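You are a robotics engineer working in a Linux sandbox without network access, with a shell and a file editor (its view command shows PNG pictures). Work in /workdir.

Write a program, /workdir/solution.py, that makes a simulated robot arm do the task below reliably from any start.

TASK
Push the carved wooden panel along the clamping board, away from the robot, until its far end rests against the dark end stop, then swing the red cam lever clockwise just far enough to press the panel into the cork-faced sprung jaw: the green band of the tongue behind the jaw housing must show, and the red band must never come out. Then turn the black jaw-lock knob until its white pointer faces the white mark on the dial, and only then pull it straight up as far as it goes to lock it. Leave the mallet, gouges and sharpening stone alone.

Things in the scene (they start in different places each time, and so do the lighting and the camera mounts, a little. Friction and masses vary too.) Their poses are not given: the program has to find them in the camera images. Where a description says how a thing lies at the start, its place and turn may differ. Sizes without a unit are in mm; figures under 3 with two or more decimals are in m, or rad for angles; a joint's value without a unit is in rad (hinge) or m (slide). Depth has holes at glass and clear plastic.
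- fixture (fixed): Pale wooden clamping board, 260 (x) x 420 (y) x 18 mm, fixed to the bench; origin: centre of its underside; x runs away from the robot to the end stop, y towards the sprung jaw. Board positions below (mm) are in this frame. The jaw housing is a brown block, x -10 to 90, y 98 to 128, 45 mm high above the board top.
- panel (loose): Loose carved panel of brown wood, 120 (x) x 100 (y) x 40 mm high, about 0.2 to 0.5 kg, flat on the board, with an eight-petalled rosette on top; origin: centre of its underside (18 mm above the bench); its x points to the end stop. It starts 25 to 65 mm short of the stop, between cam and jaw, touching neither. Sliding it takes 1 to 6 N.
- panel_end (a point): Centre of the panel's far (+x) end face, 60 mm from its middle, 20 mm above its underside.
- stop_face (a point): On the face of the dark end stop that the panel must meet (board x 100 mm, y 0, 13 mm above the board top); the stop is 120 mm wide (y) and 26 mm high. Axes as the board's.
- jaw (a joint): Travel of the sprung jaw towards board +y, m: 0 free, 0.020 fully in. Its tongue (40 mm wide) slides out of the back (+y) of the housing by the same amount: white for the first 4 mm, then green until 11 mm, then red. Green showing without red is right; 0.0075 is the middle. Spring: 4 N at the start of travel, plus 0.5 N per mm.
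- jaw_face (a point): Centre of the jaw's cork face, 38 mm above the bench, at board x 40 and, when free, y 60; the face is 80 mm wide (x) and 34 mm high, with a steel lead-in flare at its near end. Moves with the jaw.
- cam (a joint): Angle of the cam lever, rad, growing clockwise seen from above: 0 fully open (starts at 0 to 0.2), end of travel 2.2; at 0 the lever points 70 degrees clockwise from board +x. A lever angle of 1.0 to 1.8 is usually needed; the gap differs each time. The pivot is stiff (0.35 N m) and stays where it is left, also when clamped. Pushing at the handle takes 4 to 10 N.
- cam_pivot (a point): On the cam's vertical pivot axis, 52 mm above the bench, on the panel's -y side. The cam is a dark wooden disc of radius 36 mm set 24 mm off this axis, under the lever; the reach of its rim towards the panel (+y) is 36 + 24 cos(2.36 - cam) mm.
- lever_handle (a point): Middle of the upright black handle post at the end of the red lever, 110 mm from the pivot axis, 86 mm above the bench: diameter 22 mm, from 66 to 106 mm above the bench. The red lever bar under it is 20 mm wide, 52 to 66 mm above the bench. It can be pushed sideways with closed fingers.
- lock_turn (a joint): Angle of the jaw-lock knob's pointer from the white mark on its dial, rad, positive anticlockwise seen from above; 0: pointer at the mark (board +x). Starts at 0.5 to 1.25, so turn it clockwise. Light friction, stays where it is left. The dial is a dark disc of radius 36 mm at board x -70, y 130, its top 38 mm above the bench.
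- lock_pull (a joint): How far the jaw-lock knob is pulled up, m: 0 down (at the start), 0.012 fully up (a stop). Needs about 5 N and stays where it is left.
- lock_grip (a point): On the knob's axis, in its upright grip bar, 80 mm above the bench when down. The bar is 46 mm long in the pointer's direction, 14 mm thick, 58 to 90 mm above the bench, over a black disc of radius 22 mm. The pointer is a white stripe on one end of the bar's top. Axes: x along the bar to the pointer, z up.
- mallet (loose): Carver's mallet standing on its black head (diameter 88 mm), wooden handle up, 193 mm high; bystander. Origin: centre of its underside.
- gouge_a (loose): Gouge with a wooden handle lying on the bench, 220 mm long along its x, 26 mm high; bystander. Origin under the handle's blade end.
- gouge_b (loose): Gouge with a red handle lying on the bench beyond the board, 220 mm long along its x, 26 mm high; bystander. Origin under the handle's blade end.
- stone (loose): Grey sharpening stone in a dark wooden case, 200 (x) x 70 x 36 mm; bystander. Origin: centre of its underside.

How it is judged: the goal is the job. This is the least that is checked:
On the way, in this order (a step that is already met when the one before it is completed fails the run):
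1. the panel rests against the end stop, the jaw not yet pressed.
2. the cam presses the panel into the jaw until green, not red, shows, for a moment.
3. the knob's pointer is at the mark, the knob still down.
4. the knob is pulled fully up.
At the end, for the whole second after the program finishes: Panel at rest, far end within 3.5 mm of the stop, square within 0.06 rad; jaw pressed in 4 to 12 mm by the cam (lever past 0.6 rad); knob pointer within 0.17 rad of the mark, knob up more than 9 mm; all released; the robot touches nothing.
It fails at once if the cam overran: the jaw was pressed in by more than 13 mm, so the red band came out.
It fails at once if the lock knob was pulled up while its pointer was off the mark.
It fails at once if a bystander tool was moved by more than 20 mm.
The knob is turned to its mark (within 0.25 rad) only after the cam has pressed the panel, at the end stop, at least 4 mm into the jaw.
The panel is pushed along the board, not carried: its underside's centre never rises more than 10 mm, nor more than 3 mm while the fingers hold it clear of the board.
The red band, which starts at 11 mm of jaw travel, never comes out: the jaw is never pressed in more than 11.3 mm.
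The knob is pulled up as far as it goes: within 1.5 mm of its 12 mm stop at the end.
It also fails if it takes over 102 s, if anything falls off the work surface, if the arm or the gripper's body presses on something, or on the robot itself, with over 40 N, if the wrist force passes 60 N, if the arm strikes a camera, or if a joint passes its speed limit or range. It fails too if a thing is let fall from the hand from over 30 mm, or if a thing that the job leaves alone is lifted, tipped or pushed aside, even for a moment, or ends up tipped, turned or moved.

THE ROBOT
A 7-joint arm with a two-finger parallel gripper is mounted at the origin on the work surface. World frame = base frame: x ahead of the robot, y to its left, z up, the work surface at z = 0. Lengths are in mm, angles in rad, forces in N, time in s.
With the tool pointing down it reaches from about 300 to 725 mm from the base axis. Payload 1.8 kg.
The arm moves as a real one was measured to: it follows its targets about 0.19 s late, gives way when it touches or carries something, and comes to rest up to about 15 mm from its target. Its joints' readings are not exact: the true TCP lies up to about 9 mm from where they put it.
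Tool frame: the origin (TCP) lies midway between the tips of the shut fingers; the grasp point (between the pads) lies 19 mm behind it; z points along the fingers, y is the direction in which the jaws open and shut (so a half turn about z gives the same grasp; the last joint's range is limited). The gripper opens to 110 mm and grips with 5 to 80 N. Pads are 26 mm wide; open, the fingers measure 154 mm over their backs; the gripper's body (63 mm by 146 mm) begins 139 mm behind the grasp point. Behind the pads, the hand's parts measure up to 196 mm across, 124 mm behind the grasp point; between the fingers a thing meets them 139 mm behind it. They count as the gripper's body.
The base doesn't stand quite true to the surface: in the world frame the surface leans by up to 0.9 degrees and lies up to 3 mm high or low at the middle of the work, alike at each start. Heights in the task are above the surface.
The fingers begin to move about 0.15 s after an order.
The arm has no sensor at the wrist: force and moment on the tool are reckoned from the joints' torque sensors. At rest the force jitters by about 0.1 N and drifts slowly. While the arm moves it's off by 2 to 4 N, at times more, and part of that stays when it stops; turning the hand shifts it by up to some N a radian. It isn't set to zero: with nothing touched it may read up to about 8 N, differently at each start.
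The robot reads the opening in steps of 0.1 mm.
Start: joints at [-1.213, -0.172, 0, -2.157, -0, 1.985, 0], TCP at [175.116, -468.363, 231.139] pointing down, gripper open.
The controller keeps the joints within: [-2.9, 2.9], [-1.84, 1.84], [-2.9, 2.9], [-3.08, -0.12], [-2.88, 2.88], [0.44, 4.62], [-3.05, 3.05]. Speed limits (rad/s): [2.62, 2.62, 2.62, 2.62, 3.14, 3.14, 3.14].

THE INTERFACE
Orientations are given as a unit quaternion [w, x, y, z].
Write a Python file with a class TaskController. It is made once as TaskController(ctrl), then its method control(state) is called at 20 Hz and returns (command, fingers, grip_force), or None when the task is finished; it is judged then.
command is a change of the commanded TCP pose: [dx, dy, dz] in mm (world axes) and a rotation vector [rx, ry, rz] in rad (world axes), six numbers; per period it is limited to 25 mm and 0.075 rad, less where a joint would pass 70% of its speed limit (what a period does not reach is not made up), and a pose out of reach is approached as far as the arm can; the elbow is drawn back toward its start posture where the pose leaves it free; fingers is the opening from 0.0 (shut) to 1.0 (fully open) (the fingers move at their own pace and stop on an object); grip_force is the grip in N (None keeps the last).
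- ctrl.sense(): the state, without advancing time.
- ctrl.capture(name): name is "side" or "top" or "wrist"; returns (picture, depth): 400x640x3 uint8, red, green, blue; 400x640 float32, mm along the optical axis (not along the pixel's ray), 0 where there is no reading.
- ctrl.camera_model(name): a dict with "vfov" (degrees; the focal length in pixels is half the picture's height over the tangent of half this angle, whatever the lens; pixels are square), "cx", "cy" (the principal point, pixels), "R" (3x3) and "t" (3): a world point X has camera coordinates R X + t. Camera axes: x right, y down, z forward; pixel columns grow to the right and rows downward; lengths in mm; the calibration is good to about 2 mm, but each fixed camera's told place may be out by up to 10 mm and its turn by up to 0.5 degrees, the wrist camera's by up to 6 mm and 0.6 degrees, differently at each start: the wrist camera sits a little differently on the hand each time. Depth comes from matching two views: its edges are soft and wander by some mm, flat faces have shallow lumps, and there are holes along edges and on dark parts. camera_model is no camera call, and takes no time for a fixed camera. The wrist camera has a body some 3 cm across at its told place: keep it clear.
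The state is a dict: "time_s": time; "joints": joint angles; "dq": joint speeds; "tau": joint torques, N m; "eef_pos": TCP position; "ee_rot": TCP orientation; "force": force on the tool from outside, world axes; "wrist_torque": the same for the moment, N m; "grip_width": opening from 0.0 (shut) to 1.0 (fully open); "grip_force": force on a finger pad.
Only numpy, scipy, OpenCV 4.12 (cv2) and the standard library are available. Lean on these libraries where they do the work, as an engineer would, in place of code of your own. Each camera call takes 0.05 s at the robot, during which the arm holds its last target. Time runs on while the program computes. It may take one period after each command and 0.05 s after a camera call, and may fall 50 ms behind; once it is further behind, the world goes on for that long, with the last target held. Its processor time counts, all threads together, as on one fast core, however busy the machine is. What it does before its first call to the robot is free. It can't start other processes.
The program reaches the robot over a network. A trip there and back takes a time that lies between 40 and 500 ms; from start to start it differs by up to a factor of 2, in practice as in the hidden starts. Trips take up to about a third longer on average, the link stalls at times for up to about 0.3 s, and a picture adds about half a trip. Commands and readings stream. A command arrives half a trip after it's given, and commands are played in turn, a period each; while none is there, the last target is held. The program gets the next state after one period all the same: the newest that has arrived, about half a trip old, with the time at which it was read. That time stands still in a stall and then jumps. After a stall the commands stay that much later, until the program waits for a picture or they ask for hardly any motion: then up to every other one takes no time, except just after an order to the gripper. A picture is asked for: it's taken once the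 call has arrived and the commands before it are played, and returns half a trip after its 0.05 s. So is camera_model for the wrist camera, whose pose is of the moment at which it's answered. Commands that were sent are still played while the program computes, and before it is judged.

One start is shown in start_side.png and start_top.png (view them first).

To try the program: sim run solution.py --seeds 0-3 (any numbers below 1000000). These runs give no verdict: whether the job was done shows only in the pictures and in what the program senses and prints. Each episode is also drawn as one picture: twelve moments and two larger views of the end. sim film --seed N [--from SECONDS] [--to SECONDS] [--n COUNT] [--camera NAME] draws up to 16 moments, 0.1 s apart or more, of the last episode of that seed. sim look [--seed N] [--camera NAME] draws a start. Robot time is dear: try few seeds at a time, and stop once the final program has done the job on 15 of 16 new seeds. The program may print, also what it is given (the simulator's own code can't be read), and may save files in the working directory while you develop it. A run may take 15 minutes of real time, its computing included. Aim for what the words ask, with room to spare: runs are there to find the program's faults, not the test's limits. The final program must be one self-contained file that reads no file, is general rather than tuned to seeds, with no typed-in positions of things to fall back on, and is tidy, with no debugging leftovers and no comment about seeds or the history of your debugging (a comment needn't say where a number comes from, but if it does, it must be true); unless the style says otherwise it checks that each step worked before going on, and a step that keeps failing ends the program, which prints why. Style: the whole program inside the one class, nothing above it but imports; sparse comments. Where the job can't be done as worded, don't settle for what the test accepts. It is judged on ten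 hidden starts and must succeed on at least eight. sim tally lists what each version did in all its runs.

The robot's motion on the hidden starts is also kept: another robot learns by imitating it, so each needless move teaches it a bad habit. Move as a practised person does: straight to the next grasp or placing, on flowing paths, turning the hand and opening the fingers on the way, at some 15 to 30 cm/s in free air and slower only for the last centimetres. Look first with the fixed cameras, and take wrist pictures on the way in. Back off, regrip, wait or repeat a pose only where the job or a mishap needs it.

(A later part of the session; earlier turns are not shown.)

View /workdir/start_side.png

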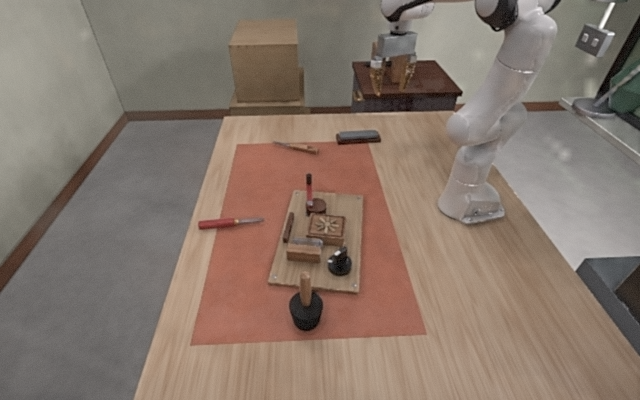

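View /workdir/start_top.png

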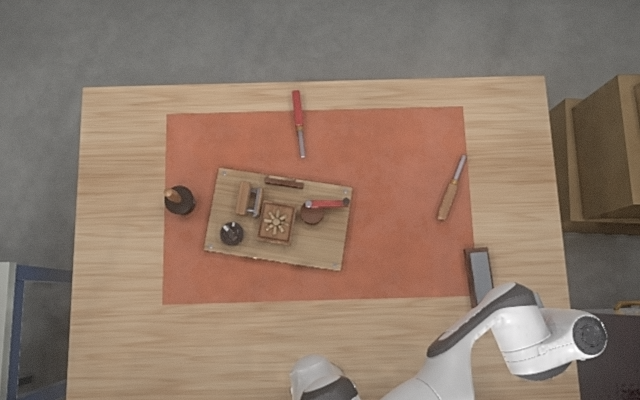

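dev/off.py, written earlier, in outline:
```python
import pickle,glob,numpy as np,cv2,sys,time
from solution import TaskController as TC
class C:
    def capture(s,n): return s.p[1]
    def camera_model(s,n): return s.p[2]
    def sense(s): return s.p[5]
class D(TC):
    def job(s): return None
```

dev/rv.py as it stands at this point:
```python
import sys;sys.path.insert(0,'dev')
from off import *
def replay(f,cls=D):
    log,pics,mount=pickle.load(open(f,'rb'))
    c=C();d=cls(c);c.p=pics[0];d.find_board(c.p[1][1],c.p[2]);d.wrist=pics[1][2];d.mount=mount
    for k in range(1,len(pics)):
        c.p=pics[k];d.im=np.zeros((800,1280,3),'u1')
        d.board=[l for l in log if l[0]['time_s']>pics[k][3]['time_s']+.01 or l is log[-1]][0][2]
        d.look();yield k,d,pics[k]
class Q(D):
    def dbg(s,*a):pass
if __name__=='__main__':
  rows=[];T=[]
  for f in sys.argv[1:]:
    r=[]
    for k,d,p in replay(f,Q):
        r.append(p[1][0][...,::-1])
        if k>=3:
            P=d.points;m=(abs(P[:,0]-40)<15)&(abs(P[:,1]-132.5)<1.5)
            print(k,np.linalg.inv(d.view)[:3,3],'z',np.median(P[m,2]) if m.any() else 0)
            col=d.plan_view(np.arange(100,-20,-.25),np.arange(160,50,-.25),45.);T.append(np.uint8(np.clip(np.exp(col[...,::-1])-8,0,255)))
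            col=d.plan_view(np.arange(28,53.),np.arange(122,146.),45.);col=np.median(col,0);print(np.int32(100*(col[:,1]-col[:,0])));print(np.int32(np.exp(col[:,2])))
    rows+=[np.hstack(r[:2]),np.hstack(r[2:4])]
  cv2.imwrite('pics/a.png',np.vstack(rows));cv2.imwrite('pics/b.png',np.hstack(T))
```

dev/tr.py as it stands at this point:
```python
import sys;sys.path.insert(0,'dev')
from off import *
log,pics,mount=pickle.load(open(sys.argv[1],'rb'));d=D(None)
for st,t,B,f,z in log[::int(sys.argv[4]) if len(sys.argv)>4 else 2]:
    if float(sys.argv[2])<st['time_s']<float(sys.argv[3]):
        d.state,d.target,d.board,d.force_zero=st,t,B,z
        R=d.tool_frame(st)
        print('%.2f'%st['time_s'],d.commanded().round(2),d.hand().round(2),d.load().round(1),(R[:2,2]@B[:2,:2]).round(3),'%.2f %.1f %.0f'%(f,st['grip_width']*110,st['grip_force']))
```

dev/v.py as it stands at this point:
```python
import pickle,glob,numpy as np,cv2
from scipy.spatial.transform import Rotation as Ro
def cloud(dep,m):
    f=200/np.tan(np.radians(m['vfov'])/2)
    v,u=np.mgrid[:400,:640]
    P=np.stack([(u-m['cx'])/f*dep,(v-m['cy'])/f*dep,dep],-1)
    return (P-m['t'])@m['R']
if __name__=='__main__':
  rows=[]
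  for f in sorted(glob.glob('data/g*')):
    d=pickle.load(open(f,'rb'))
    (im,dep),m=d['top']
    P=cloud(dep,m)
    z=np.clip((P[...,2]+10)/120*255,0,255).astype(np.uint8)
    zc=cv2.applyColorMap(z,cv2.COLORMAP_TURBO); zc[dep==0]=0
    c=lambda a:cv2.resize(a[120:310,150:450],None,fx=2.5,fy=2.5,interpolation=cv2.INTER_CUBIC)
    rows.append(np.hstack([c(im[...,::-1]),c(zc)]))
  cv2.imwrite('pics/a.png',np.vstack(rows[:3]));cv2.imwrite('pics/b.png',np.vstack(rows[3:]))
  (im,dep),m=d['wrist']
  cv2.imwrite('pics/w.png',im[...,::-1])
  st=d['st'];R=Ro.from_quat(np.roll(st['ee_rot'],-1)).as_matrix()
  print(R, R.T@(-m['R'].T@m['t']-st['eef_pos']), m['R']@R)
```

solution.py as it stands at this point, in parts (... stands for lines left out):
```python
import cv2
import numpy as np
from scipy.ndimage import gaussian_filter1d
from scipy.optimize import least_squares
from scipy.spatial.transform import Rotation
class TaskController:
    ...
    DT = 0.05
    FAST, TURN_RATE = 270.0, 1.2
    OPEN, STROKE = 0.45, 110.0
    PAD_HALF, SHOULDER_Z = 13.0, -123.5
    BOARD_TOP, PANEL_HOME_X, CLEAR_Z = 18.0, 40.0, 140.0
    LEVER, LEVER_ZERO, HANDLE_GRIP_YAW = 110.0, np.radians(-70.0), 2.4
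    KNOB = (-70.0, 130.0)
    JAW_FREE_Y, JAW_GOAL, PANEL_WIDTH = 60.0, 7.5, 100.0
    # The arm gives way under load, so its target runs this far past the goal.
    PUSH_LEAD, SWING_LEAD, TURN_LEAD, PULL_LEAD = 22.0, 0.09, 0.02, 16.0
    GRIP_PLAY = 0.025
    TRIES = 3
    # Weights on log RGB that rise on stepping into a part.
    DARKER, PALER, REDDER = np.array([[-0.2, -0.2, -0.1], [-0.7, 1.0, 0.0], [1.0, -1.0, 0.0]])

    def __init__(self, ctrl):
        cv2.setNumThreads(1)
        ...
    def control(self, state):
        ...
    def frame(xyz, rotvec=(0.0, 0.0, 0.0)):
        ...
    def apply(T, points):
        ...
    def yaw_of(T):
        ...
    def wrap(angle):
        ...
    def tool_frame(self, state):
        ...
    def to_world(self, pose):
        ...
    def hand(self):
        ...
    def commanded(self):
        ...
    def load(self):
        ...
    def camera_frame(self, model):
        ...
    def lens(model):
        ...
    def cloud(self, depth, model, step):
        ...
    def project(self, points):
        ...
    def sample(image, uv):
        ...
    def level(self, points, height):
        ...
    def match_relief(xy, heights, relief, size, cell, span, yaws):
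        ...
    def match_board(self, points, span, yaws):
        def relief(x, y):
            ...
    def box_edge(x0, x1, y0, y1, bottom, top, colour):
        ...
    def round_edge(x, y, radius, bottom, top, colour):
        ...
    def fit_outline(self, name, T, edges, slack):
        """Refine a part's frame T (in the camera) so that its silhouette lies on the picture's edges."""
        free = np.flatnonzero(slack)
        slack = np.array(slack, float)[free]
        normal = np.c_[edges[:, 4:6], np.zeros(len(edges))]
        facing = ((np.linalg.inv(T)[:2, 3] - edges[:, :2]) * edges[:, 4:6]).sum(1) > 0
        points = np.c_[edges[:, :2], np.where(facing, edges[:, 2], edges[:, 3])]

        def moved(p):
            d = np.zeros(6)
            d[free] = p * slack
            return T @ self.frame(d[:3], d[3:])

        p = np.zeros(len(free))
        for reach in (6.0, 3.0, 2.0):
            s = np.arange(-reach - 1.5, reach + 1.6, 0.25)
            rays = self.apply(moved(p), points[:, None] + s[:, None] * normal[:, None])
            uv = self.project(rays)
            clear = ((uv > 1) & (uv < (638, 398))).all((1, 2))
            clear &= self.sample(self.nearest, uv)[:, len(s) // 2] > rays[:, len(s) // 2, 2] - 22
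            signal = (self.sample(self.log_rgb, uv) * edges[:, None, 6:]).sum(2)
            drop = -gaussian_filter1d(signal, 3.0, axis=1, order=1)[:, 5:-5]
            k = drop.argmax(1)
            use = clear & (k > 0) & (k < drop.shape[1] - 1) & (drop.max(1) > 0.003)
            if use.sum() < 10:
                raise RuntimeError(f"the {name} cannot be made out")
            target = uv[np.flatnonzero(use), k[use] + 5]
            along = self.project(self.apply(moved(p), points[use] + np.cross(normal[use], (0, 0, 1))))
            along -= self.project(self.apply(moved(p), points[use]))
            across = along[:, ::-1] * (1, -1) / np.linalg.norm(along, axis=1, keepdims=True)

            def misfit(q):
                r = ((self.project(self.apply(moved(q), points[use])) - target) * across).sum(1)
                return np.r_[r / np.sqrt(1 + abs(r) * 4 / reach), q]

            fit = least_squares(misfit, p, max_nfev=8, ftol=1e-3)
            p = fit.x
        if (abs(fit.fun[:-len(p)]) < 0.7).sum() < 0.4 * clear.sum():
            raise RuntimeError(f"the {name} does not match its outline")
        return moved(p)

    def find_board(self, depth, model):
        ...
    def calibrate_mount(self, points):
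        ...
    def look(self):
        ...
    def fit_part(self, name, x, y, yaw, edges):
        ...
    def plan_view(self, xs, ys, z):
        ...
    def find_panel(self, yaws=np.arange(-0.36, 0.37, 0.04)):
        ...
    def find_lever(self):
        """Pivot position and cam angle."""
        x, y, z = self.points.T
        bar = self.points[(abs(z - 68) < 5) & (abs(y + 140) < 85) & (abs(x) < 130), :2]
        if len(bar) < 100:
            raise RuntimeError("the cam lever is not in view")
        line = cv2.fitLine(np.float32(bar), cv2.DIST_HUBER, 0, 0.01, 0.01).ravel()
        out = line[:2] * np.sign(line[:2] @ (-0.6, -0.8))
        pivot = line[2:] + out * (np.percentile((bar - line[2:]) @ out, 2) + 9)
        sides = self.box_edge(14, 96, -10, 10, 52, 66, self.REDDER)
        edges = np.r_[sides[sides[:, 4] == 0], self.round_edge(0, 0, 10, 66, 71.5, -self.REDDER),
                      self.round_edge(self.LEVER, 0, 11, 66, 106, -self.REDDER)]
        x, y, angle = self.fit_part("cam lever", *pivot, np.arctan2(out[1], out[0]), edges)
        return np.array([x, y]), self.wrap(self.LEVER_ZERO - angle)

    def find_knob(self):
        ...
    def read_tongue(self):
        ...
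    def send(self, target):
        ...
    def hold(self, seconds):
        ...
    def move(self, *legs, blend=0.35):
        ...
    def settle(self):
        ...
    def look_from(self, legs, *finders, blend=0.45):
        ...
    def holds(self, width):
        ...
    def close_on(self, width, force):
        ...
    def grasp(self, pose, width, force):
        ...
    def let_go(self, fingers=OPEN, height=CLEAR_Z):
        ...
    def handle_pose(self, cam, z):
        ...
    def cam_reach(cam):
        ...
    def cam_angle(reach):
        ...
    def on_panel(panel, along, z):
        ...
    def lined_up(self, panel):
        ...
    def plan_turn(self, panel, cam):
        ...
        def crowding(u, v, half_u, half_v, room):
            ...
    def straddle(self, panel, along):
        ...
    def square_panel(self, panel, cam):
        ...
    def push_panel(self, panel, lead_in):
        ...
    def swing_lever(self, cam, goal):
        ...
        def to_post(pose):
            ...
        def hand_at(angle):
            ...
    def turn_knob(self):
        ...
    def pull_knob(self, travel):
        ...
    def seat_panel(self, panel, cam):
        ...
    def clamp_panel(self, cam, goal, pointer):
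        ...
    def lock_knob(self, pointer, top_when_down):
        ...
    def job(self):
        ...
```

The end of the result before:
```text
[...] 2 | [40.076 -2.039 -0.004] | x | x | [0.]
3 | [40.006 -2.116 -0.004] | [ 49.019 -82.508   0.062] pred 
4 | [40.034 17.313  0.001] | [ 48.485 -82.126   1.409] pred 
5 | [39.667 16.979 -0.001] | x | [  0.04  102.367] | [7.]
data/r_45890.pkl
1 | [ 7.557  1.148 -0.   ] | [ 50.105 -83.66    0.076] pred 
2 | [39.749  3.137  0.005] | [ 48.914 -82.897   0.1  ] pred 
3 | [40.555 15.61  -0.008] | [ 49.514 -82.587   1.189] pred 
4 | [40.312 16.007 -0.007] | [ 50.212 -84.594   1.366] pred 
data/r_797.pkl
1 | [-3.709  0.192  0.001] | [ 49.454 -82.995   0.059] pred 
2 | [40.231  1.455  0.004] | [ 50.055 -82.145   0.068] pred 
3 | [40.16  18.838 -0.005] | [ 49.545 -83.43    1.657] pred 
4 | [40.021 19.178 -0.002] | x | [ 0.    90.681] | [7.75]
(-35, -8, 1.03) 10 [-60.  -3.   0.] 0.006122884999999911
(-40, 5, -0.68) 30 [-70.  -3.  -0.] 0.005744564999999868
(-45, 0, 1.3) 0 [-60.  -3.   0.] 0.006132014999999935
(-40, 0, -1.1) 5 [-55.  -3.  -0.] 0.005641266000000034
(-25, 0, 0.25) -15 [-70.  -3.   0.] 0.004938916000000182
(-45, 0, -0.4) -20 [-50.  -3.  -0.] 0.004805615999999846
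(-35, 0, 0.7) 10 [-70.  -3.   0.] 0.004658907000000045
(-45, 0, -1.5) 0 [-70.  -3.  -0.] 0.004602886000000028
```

```bash
cd /workdir; cat > dev/lv.py <<'E'
import sys;sys.path.insert(0,'dev')
from off import *
import re
src=open('solution.py').read().replace("        if (abs(fit.fun[:-len(p)])","        self.dbg(name, moved(p), points[use], target, fit.fun, clear.sum(), p * slack)\n        if (abs(fit.fun[:-len(p)])")
g={};exec(src,g)
class E(g['TaskController']):
    def dbg(s,name,*a):
        if name=='cam lever':
            print(a[4],len(a[2]),(abs(a[3])<.7).sum(),a[5],end=' ')
            for q in s.project(s.apply(a[0],a[1])): cv2.circle(s.im,tuple(np.int32((q+.5)*3*8)),10,(0,255,0),-1,shift=3)
            for q in a[2]: cv2.circle(s.im,tuple(np.int32((q+.5)*3*8)),10,(255,0,0),-1,shift=3)
from rv import replay
I=[]
for f in sys.argv[1:]:
    for k,d,p in replay(f,E):
        if k>2:break
        d.im=cv2.resize(p[1][0][...,::-1],None,fx=3,fy=3,interpolation=cv2.INTER_CUBIC)
        try:print(d.find_lever())
        except RuntimeError as e:print(f,e)
        if k==2:I.append(d.im[200:720,500:1050])
cv2.imwrite('pics/a.png',np.hstack(I[:3]))
E
python3 dev/lv.py data/r_22419.pkl data/r_1715.pkl data/r_797.pkl data/r_1088.pkl data/r_45890.pkl data/r_14983.pkl
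```

View /workdir/pics/a.png

```text
107 96 72 [-0.658 -0.965  0.022] (array([ 49.549, -82.811]), np.float64(0.03285176518630539))
120 65 48 [-2.715 -1.102  0.01 ] data/r_22419.pkl the cam lever does not match its outline
120 98 76 [-0.57  -0.788  0.013] (array([ 49.848, -80.756]), np.float64(0.06608141196637263))
120 83 64 [-3.149 -1.322  0.016] (array([ 48.878, -80.261]), np.float64(0.05347945864151882))
109 105 84 [-0.833 -0.351  0.008] (array([ 49.454, -82.995]), np.float64(0.05875332962138069))
120 95 71 [-2.386 -0.509 -0.014] (array([ 50.055, -82.145]), np.float64(0.06767429162774308))
110 103 80 [-1.009  0.344  0.004] (array([ 49.984, -83.209]), np.float64(0.07805519917315307))
120 102 84 [-2.304 -0.487 -0.022] (array([ 49.304, -82.988]), np.float64(0.0983040423305317))
98 95 82 [-1.262 -0.49   0.016] (array([ 50.105, -83.66 ]), np.float64(0.07645378864498786))
120 101 83 [-2.741 -1.11  -0.031] (array([ 48.914, -82.897]), np.float64(0.09963102306817895))
111 99 74 [-1.141 -0.461  0.014] (array([ 49.266, -82.755]), np.float64(0.069420702233991))
120 90 60 [-2.851 -0.995  0.003] (array([ 49.062, -82.15 ]), np.float64(0.06670104423482304))
```

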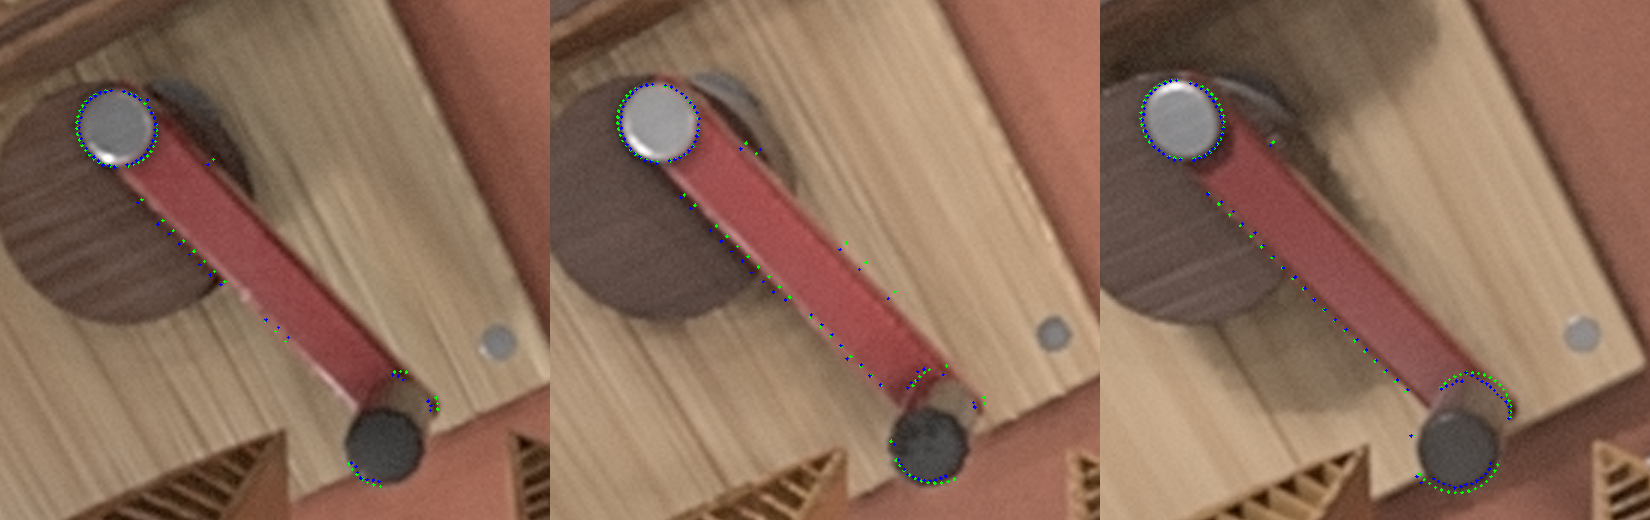

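```bash
cd /workdir; python3 - <<'E'
s=open('solution.py').read()
s=s.replace("self.box_edge(14, 96, -10, 10, 52, 66, self.REDDER)","self.box_edge(14, 90, -9, 9, 64, 64, self.REDDER)")
s=s.replace("self.round_edge(self.LEVER, 0, 11, 66, 106, -self.REDDER)","self.round_edge(self.LEVER, 0, 10.5, 106, 106, self.DARKER - 0.5 * self.REDDER)")
open('solution.py','w').write(s)
E
python3 dev/lv.py data/r_22419.pkl data/r_1715.pkl data/r_797.pkl data/r_1088.pkl data/r_45890.pkl data/r_14983.pkl
```

View /workdir/pics/a.png

```text
98 92 78 [-1.097 -0.165  0.009] (array([ 50.188, -82.159]), np.float64(0.046263388739481215))
116 116 111 [-2.807 -0.423  0.003] (array([ 49.927, -82.292]), np.float64(0.03875683435045563))
116 112 101 [-1.367  0.261 -0.01 ] (array([ 50.647, -79.708]), np.float64(0.0894709929370272))
116 116 110 [-2.955 -0.654 -0.005] (array([ 49.574, -80.263]), np.float64(0.07413032389463936))
99 93 84 [-1.039 -0.068  0.003] (array([ 49.668, -82.718]), np.float64(0.06355613328528431))
116 114 103 [-2.076 -0.652 -0.009] (array([ 50.008, -82.483]), np.float64(0.06232699723312862))
101 91 89 [-1.186  0.574 -0.002] (array([ 50.159, -82.978]), np.float64(0.08444185284354866))
116 108 108 [-2.372  0.145 -0.004] (array([ 49.894, -82.752]), np.float64(0.07998669124213897))
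91 83 76 [-1.802 -0.156  0.011] (array([ 50.291, -83.053]), np.float64(0.080988204727654))
116 113 111 [-2.705 -0.461 -0.007] (array([ 49.547, -82.752]), np.float64(0.07599068900655048))
105 98 95 [-1.502  0.104  0.001] (array([ 49.716, -82.259]), np.float64(0.08233153970492468))
116 116 119 [-2.533 -0.453 -0.008] (array([ 49.67 , -82.307]), np.float64(0.07817358924400342))
```

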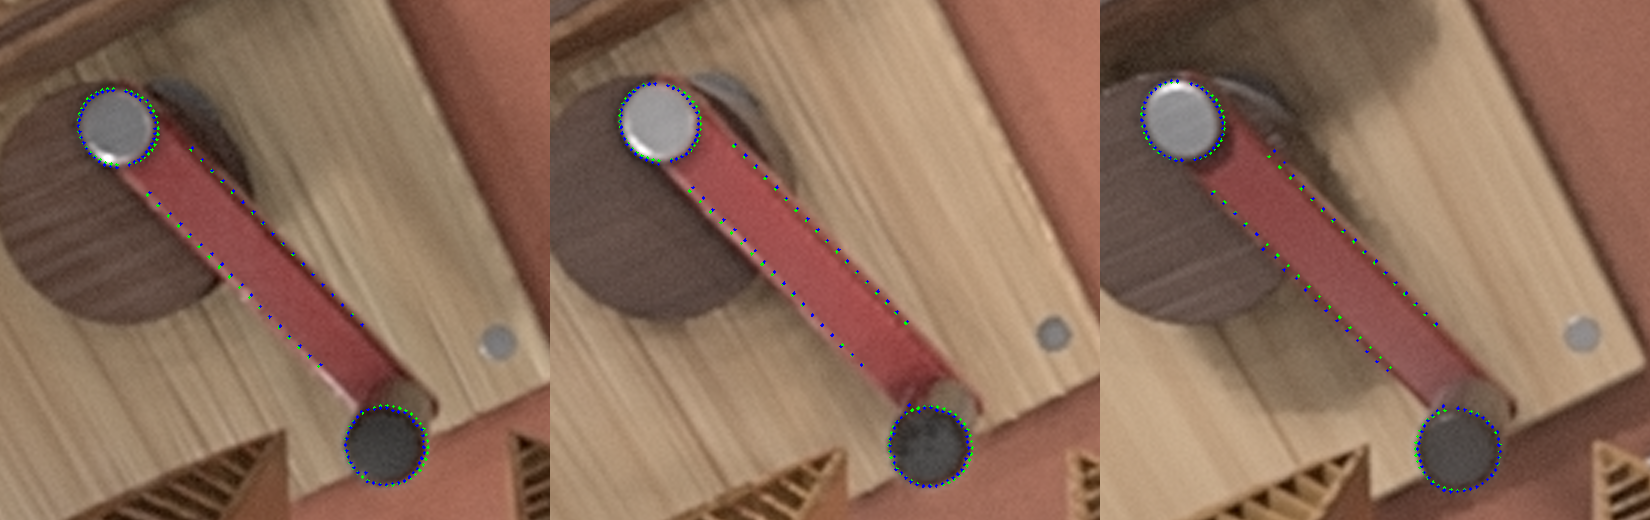

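```bash
cd /workdir; sed -i 's/@ out, 2) + 9)/@ out, 2) + 7)/; s/GRIP_PLAY = 0.025/GRIP_PLAY = 0.045/' solution.py; python3 dev/mk.py 0; sim run dev/dbg.py --seeds 16,25,12 2>&1 || for s in 16 25 12; do sim run dev/dbg.py --seeds $s; done
```

```text
seed 16: ran (30.23 s, 0.43 s of it while the program computed)
  peaks (forces smoothed over 0.04 s; joint_speed as a share of its limit): {'wrist_N': 10.43, 'joint_speed': 0.53}
  printed:
    4.0 look [array([-35.941, -12.488,   1.021]), array([ 49.858, -85.819,   0.027]), array([ 1.06 , 90.048])]
         plan 5 [-60.  -3.   0.]
    6.2 look [array([-35.787, -12.531,   1.024])]
         miss [-1.422 -3.467 -0.69  -0.029]
    7.4   straddle True [-1.279 -4.154  1.506 -0.021] [ 0.11  -1.639 -1.079]
         plan 5 [-60.  -3.   0.]
    9.8   rest [-53.297   0.267  39.771   0.022] [5.76  3.267 6.992 0.022] [-2.262 -4.025  6.891]
    13.6   rest [-33.721   3.53   32.222  -0.008] [-22.721   3.53   -0.778  -0.008] [-7.213 -4.234  6.635]
    16.2 look [array([39.506,  1.439,  0.004]), array([ 49.968, -85.93 ,   0.022])]
    17.4   grasp True [-2.103 -1.854 -0.73  -0.007] [-3.139  0.01   3.697]
    20.1   rest [ -56.442 -115.542   74.697   -0.523] [  3.857 -10.597  -3.303   0.033] [ 2.517 -6.444 -2.471]
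    23.0 look [array([8.]), array([ 1.   , 91.016])]
    24.3   grasp True [-2.322  1.039 -0.353  0.006] [-2.576 -2.563  7.495]
    25.9   rest [-72.951 131.858  66.705  -0.004] [-2.951  1.858 -0.295  0.016] [-0.83  -4.037  2.331]
    27.2   rest [-73.028 131.568  79.145  -0.011] [ -3.028   1.568 -15.855   0.009] [ 0.94  -2.592 -6.755]
    28.8 look [array([  0.   , 102.339])]
    Finished: panel 1.0 mm from the stop, 0.002 rad from square; jaw in 8.0 mm; pointer at 0.00 rad; knob up 11.3 mm
    /workdir/data/r_21932.pkl
seed 25: ran (29.11 s, 0.52 s of it while the program computed)
  peaks (forces smoothed over 0.04 s; joint_speed as a share of its limit): {'wrist_N': 10.78, 'joint_speed': 0.46}
  printed:
    3.3 look [array([-38.906,   7.171,  -0.67 ]), array([ 50.368, -84.286,   0.071]), array([ 1.12 , 90.089])]
         plan 35 [-70.  -3.  -0.]
    5.2 look [array([-39.103,   6.842,  -0.663])]
         miss [-4.994  2.13  -2.449 -0.003]
    6.4   straddle True [-2.985  1.61   0.718 -0.005] [ 0.944 -0.844  1.598]
         plan 35 [-70.  -3.  -0.]
    8.6   rest [-33.108  -3.508  38.586  -0.024] [ 4.763 -0.508  5.994 -0.024] [ 0.617 -0.813  5.178]
    12.6   rest [-34.536  -5.005  34.226   0.007] [-23.536  -2.265   1.226   0.007] [-5.898 -1.056  4.087]
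    15.1 look [array([39.641, -2.489,  0.008]), array([ 49.567, -84.382,   0.061])]
    16.5   grasp True [-2.274  1.806 -0.857 -0.01 ] [-2.519  0.616  0.714]
    19.0   rest [ -51.633 -124.17    74.057   -0.445] [ 4.128 -9.631 -3.943  0.022] [-0.361 -5.954 -0.996]
    21.8 look [array([7.]), array([ 1.08, 90.76])]
    23.1   grasp True [-0.724 -0.285 -0.436  0.009] [-2.796  2.095  2.023]
    24.9   rest [-71.508 131.69   66.348   0.001] [-1.508  1.69  -0.652  0.021] [-4.96   2.419  5.029]
    26.1   rest [-72.121 131.464  78.777  -0.007] [ -2.121   1.464 -16.223   0.013] [ 0.554  0.942 -8.939]
    27.6 look [array([  0.   , 102.495])]
    Finished: panel 0.6 mm from the stop, 0.003 rad from square; jaw in 7.2 mm; pointer at 0.00 rad; knob up 11.7 mm
    /workdir/data/r_15071.pkl
seed 12: ran (28.41 s, 0.51 s of it while the program computed)
  peaks (forces smoothed over 0.04 s; joint_speed as a share of its limit): {'wrist_N': 10.01, 'joint_speed': 0.53}
  printed:
    4.0 look [array([-46.241,  -9.142,   1.234]), array([ 50.379, -84.223,   0.023]), array([ 0.72, 90.32])]
         plan 0 [-60.  -3.   0.]
    6.2 look [array([-45.727,  -9.607,   1.245])]
         miss [-0.846 -2.554  0.248 -0.037]
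    7.4   straddle True [-0.694 -3.088  0.819 -0.031] [-2.456 -0.92   0.047]
         plan 0 [-60.  -3.   0.]
    9.6   rest [-58.647   1.789  40.072   0.027] [4.299 4.789 7.248 0.027] [-4.711 -2.737  5.813]
    13.3   rest [-33.204   3.426  32.192  -0.007] [-22.204   3.426  -0.808  -0.007] [-13.186  -0.266   3.992]
    15.7 look [array([39.525,  1.854, -0.012]), array([ 49.675, -84.275,   0.01 ])]
    16.9   grasp True [-2.008 -1.806 -0.727 -0.007] [-0.463 -1.201  3.681]
    19.4   rest [ -53.325 -123.345   74.87    -0.428] [ 4.919 -9.778 -3.13   0.034] [ 0.722 -3.696 -2.199]
    21.8 look [array([8.]), array([ 0.72 , 90.728])]
    23.0   grasp True [-2.717  1.154 -0.821 -0.001] [ 1.106 -1.392  2.245]
    24.4   rest [-72.873 131.6    66.217  -0.003] [-2.873  1.6   -0.783  0.017] [0.061 0.834 0.907]
    25.5   rest [-72.848 131.396  78.675  -0.009] [ -2.848   1.396 -16.325   0.011] [ -0.021   1.677 -11.649]
    27.0 look [array([  0.   , 102.212])]
    Finished: panel 1.1 mm from the stop, -0.004 rad from square; jaw in 8.0 mm; pointer at 0.00 rad; knob up 11.5 mm
    /workdir/data/r_27478.pkl
seed 12 drawn, picture: /workdir/pics/film_124_12.png
seed 16 drawn, picture: /workdir/pics/film_124_16.png
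seed 25 drawn, picture: /workdir/pics/film_124_25.png
3 run
```

```bash
cd /workdir; python3 dev/tr.py data/r_21932.pkl 4 13.8 3; sim film --seed 25 --from 4.5 --to 12.5 --n 16 --camera wrist
```

View /workdir/pics/film_124_16.png

```text
4.30 [-68.41  -0.55 164.9    0.02] [-73.84  -0.59 165.83   0.01] [-0.1  0.  -0.8] [-0.011  0.008] 1.00 49.5 0
4.42 [-64.66  -1.37 157.96   0.13] [-73.92  -0.37 165.85   0.01] [ 0.  -0.3 -0.8] [-0.011  0.008] 1.00 49.5 0
4.59 [-58.57  -2.7  146.7    0.3 ] [-73.55  -0.76 166.06   0.01] [-0.3 -0.9 -0.7] [-0.01   0.006] 1.00 69.3 0
4.75 [-52.26  -4.08 135.02   0.48] [-70.88  -1.14 164.91   0.05] [-1.9  1.4 -0.7] [-0.005  0.002] 1.00 107.8 0
4.90 [-45.95  -5.47 123.35   0.66] [-65.22  -1.33 159.63   0.17] [-2.3 -0.1 -0.7] [0.001 0.002] 1.00 109.9 0
5.06 [-39.68  -6.84 111.6    0.84] [-57.72  -2.69 148.8    0.34] [-0.3  1.4 -1.4] [0.001 0.004] 1.00 109.9 0
5.20 [-34.85  -7.89  97.36   0.98] [-51.61  -4.26 136.72   0.5 ] [0.2 3.6 0.3] [-0.002  0.006] 1.00 109.9 0
5.36 [-33.37  -8.22  79.64   1.02] [-45.59  -5.74 123.41   0.69] [-0.1  2.   1.3] [-0.004  0.006] 1.00 109.9 0
5.51 [-33.33  -8.23  70.02   1.02] [-40.03  -6.73 111.01   0.85] [ 0.6  3.3 -0.7] [-0.004  0.007] 1.00 109.9 0
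5.62 [-33.33  -8.23  69.     1.02] [-36.16  -6.94 101.02   0.93] [-1.   2.6 -0.5] [-0.004  0.008] 1.00 109.9 0
5.80 [-33.33  -8.23  69.     1.02] [-33.78  -6.71  81.22   0.99] [-0.7  2.8 -0.4] [-0.007  0.008] 1.00 109.9 0
6.31 [-32.78 -14.    67.49   1.02] [-34.58 -11.67  68.34   1.  ] [-0.  -0.2  0. ] [-0.016  0.005] 1.00 109.9 0
6.37 [-32.78 -14.    60.14   1.02] [-34.6  -11.65  68.33   1.  ] [-0.2 -0.2  0.3] [-0.016  0.005] 1.00 109.9 0
6.62 [-32.78 -14.    48.35   1.02] [-34.57 -11.66  68.35   1.  ] [-0.3 -0.2  0.1] [-0.016  0.005] 1.00 109.9 0
6.76 [-32.78 -14.    39.65   1.02] [-34.27 -11.68  68.41   1.  ] [-0.1 -0.6 -0.1] [-0.015  0.005] 1.00 109.9 0
6.92 [-32.78 -14.    38.     1.02] [-32.61 -11.47  65.98   1.  ] [-0.4 -1.   2.2] [-0.009  0.007] 1.00 109.9 0
7.04 [-32.78 -14.    38.     1.02] [-32.27 -11.64  58.52   1.  ] [-0.1 -0.9  0.5] [-0.006  0.007] 1.00 109.9 0
7.22 [-32.78 -14.    38.     1.02] [-33.63 -12.19  45.4    1.  ] [-0.  -1.3 -0.5] [-0.01   0.007] 1.00 109.9 0
7.37 [-32.78 -14.    38.     1.02] [-34.47 -12.41  39.51   1.  ] [ 0.1 -1.6 -1.1] [-0.015  0.006] 0.00 109.9 0
7.52 [-32.78 -14.    38.     1.02] [-34.57 -12.4   38.71   1.  ] [-0.3 -0.6 -0.2] [-0.015  0.006] 0.00 109.9 0
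7.67 [-32.78 -14.    38.     1.02] [-34.49 -12.3   38.76   1.  ] [-0.3 -0.8 -0.2] [-0.015  0.006] 0.00 109.9 0
7.82 [-32.78 -14.    38.     1.02] [-34.51 -12.23  38.77   1.  ] [-1.7 -2.9 -2.1] [-0.015  0.006] 0.00 98.6 13
7.94 [-34.33 -13.16  37.05   1.  ] [-34.44 -12.26  38.78   1.01] [-0.1 -1.4 -0.8] [-0.015  0.006] 0.00 98.2 20
8.11 [-41.19  -9.7   33.88   0.91] [-34.43 -12.26  38.79   1.01] [-0.  -1.4 -1.5] [-0.015  0.006] 0.00 98.2 20
8.26 [-50.57  -5.8   32.79   0.76] [-34.42 -12.25  38.8    1.01] [ 0.  -1.3 -1.7] [-0.015  0.006] 0.00 98.2 20
8.41 [-57.78  -3.05  32.78   0.59] [-34.51 -12.17  38.74   1.  ] [-0.4 -1.9  0.3] [-0.015  0.007] 0.00 98.2 20
8.57 [-59.14  -2.62  32.78   0.41] [-34.94 -10.49  38.53   0.94] [-0.3 -3.4  5.2] [-0.014  0.007] 0.00 98.1 20
8.72 [-59.09  -2.78  32.78   0.23] [-38.23  -7.72  38.52   0.82] [ 1.9 -4.1  6.9] [-0.012  0.007] 0.00 98.1 20
8.82 [-59.06  -2.94  32.78   0.07] [-42.66  -5.3   38.66   0.71] [ 2.1 -3.2  6.5] [-0.01   0.006] 0.00 98.1 20
8.99 [-59.06  -3.    32.78   0.  ] [-49.11  -2.64  38.93   0.52] [-0.4 -2.6  6.7] [-0.009  0.003] 0.00 98.1 20
9.16 [-59.06  -3.    32.78  -0.  ] [-52.27  -1.44  39.21   0.34] [ 0.4 -3.6  7.7] [-0.008  0.002] 0.00 98.1 20
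9.31 [-59.06  -3.    32.78  -0.  ] [-53.17  -0.61  39.45   0.19] [ 0.2 -4.2  8.4] [-0.008  0.001] 0.00 98.1 20
9.45 [-59.06  -3.    32.78  -0.  ] [-53.37   0.15  39.66   0.08] [-1.3 -3.5  6.2] [-0.007  0.001] 0.00 98.1 20
9.60 [-59.06  -3.    32.78  -0.  ] [-53.33   0.25  39.75   0.04] [-2.1 -4.5  6.6] [-0.007  0.001] 0.00 98.1 20
9.77 [-58.73  -2.81  33.18   0.  ] [-53.3    0.27  39.77   0.02] [-2.3 -4.   6.9] [-0.007  0.001] 1.00 98.1 20
9.90 [-54.11  -0.2   38.78   0.02] [-53.29   0.26  39.77   0.02] [-2.4 -4.1  7.3] [-0.007  0.001] 1.00 98.1 20
10.07 [-53.3    0.27  40.17   0.02] [-53.29   0.28  39.78   0.02] [-2.2 -4.3  7.3] [-0.007  0.001] 1.00 98.1 20
10.21 [-53.3    0.27  52.95   0.02] [-53.29   0.28  39.79   0.02] [-1.8 -4.3  6.4] [-0.007  0.002] 1.00 98.1 20
10.34 [-56.88   0.19  79.43   0.02] [-53.89  -0.28  39.28   0.02] [ 0.1 -4.1 -0.4] [-0.008  0.002] 1.00 108.9 0
10.52 [-77.7   -0.27  87.23   0.02] [-54.04   0.15  39.31   0.02] [ 0.3 -3.1 -0.1] [-0.008  0.002] 1.00 109.9 0
10.65 [-107.33   -0.93   84.37    0.02] [-53.28   0.95  40.1    0.02] [ 0.6 -3.9 -0.7] [-0.007  0.003] 1.00 109.9 0
10.80 [-135.42   -1.55   80.2     0.02] [-50.81   1.97  50.76   0.02] [ 0.1 -3.4 -1.6] [-0.005  0.003] 1.00 109.9 0
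10.97 [-147.33   -1.82   66.19    0.02] [-54.88   2.53  73.2    0.02] [ 0.6 -3.9  0.9] [-0.003  0.   ] 0.45 109.9 0
11.12 [-145.72   -1.78   45.1     0.02] [-73.92   2.8   82.68   0.03] [ 2.9 -3.2 -0.7] [ 0.002 -0.004] 0.45 109.9 0
11.26 [-138.02   -1.6    33.88    0.02] [-101.04    2.22   79.6     0.04] [ 0.7 -3.4  0.3] [-0.003 -0.007] 0.45 109.9 0
11.39 [-124.98   -1.22   33.      0.02] [-127.96   -0.12   72.91    0.04] [ 1.4 -2.9  0. ] [-0.012 -0.012] 0.45 106.9 0
11.55 [-111.49   -0.72   33.      0.01] [-141.87   -3.72   60.34    0.04] [-0.2 -3.7  1.4] [-0.007 -0.013] 0.45 57.3 0
11.71 [-98.19  -0.24  33.     0.  ] [-142.31   -4.57   45.55    0.04] [-1.  -4.4 -0.6] [ 0.003 -0.008] 0.45 49.8 0
11.87 [-86.76  -0.01  33.     0.  ] [-137.57   -3.2    36.48    0.03] [-0.5 -5.  -1.1] [ 0.001 -0.006] 0.45 49.5 0
12.02 [-76.91   0.    33.    -0.  ] [-126.89   -1.34   35.23    0.02] [-4.3 -3.2  0.8] [-0.001 -0.001] 0.45 49.5 1
12.16 [-67.16   0.    33.    -0.  ] [-114.62    0.79   35.88    0.01] [-1.  -2.8 -0.4] [-0.003  0.004] 0.45 49.5 0
12.32 [-57.41   0.    33.    -0.  ] [-101.1     2.26   36.13   -0.  ] [-2.3 -3.3 -0.5] [-0.003  0.007] 0.45 49.5 0
12.46 [-47.66   0.    33.    -0.  ] [-90.27   2.96  36.07  -0.01] [-0.8 -4.   0.8] [-0.003  0.008] 0.45 49.5 0
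12.59 [-37.91   0.    33.    -0.  ] [-81.2    3.41  35.88  -0.01] [-1.6 -3.6 -0.3] [-0.002  0.008] 0.45 49.5 0
12.77 [-28.16  -0.    33.    -0.  ] [-69.6    3.85  35.69  -0.02] [-0.5 -6.1 -0.3] [-0.     0.008] 0.45 49.5 0
12.91 [-18.49   0.    33.    -0.  ] [-59.95   4.12  35.65  -0.02] [-1.5 -2.6  1.6] [0.002 0.009] 0.45 49.5 0
13.07 [-11.98   0.    33.    -0.  ] [-48.37   4.42  35.56  -0.02] [-1.1 -4.5 -0.1] [0.005 0.011] 0.45 49.5 0
13.22 [-11.   0.  33.  -0.] [-38.42   4.71  35.43  -0.02] [-0.6 -5.1  1.2] [0.008 0.012] 0.45 49.5 0
13.37 [-11.   0.  33.  -0.] [-33.71   4.03  34.02  -0.01] [-6.5 -3.2  3.7] [-0.002  0.009] 0.45 49.5 3
13.51 [-11.   0.  33.  -0.] [-33.73   3.68  32.5   -0.01] [-6.9 -4.4  5.8] [-0.014  0.005] 0.45 49.5 4
13.65 [-13.77   0.    33.19  -0.  ] [-33.75   3.33  31.91  -0.01] [-7.4 -4.4  6.2] [-0.022  0.003] 0.45 49.5 5
picture: /workdir/pics/part_1_25.png
```

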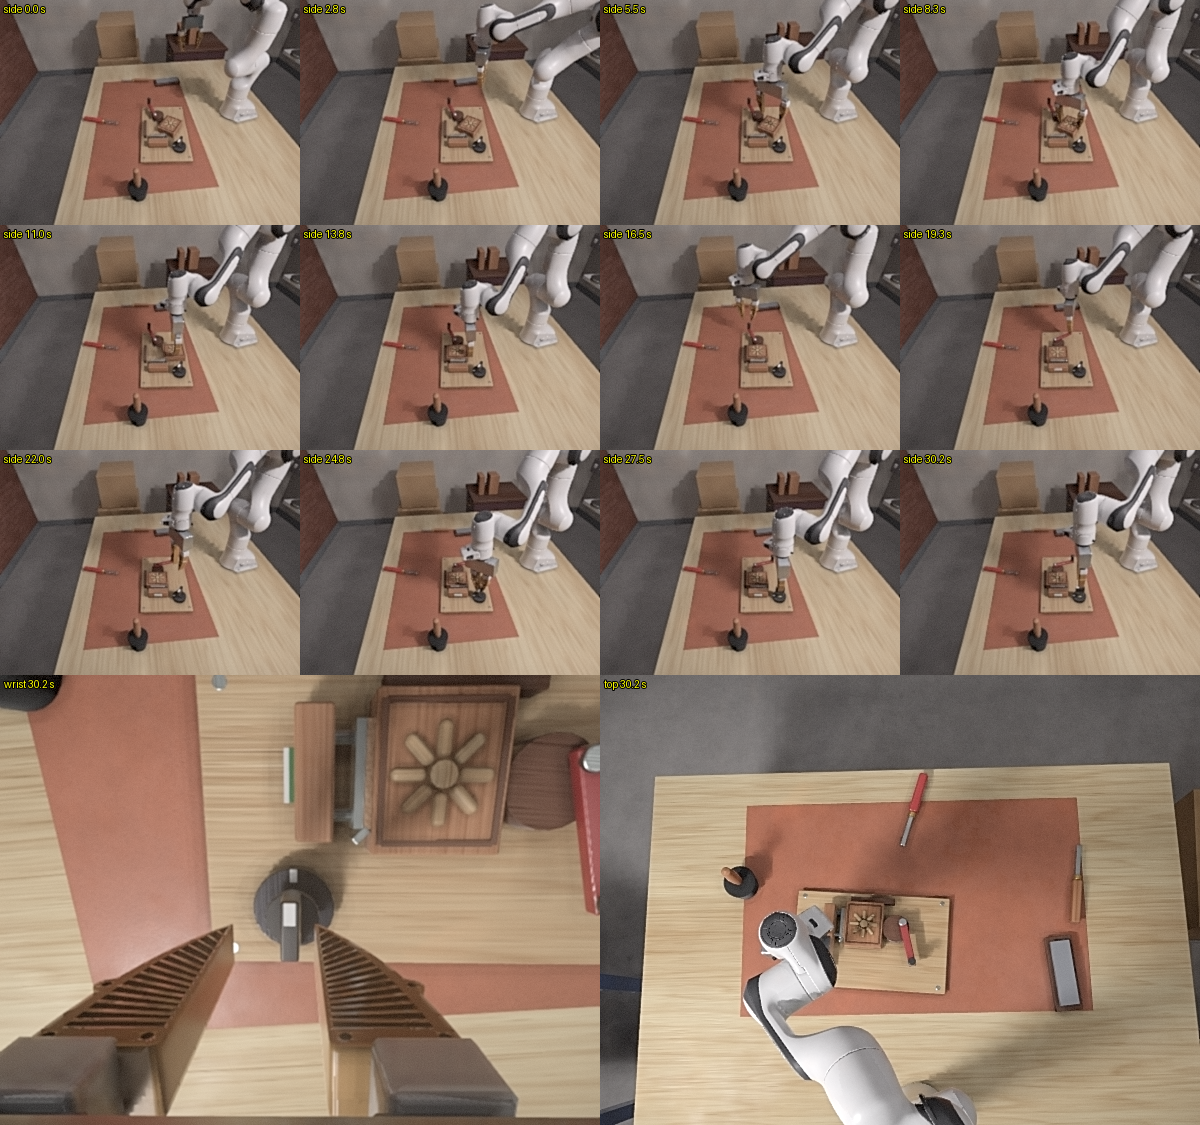

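View /workdir/pics/part_1_25.png

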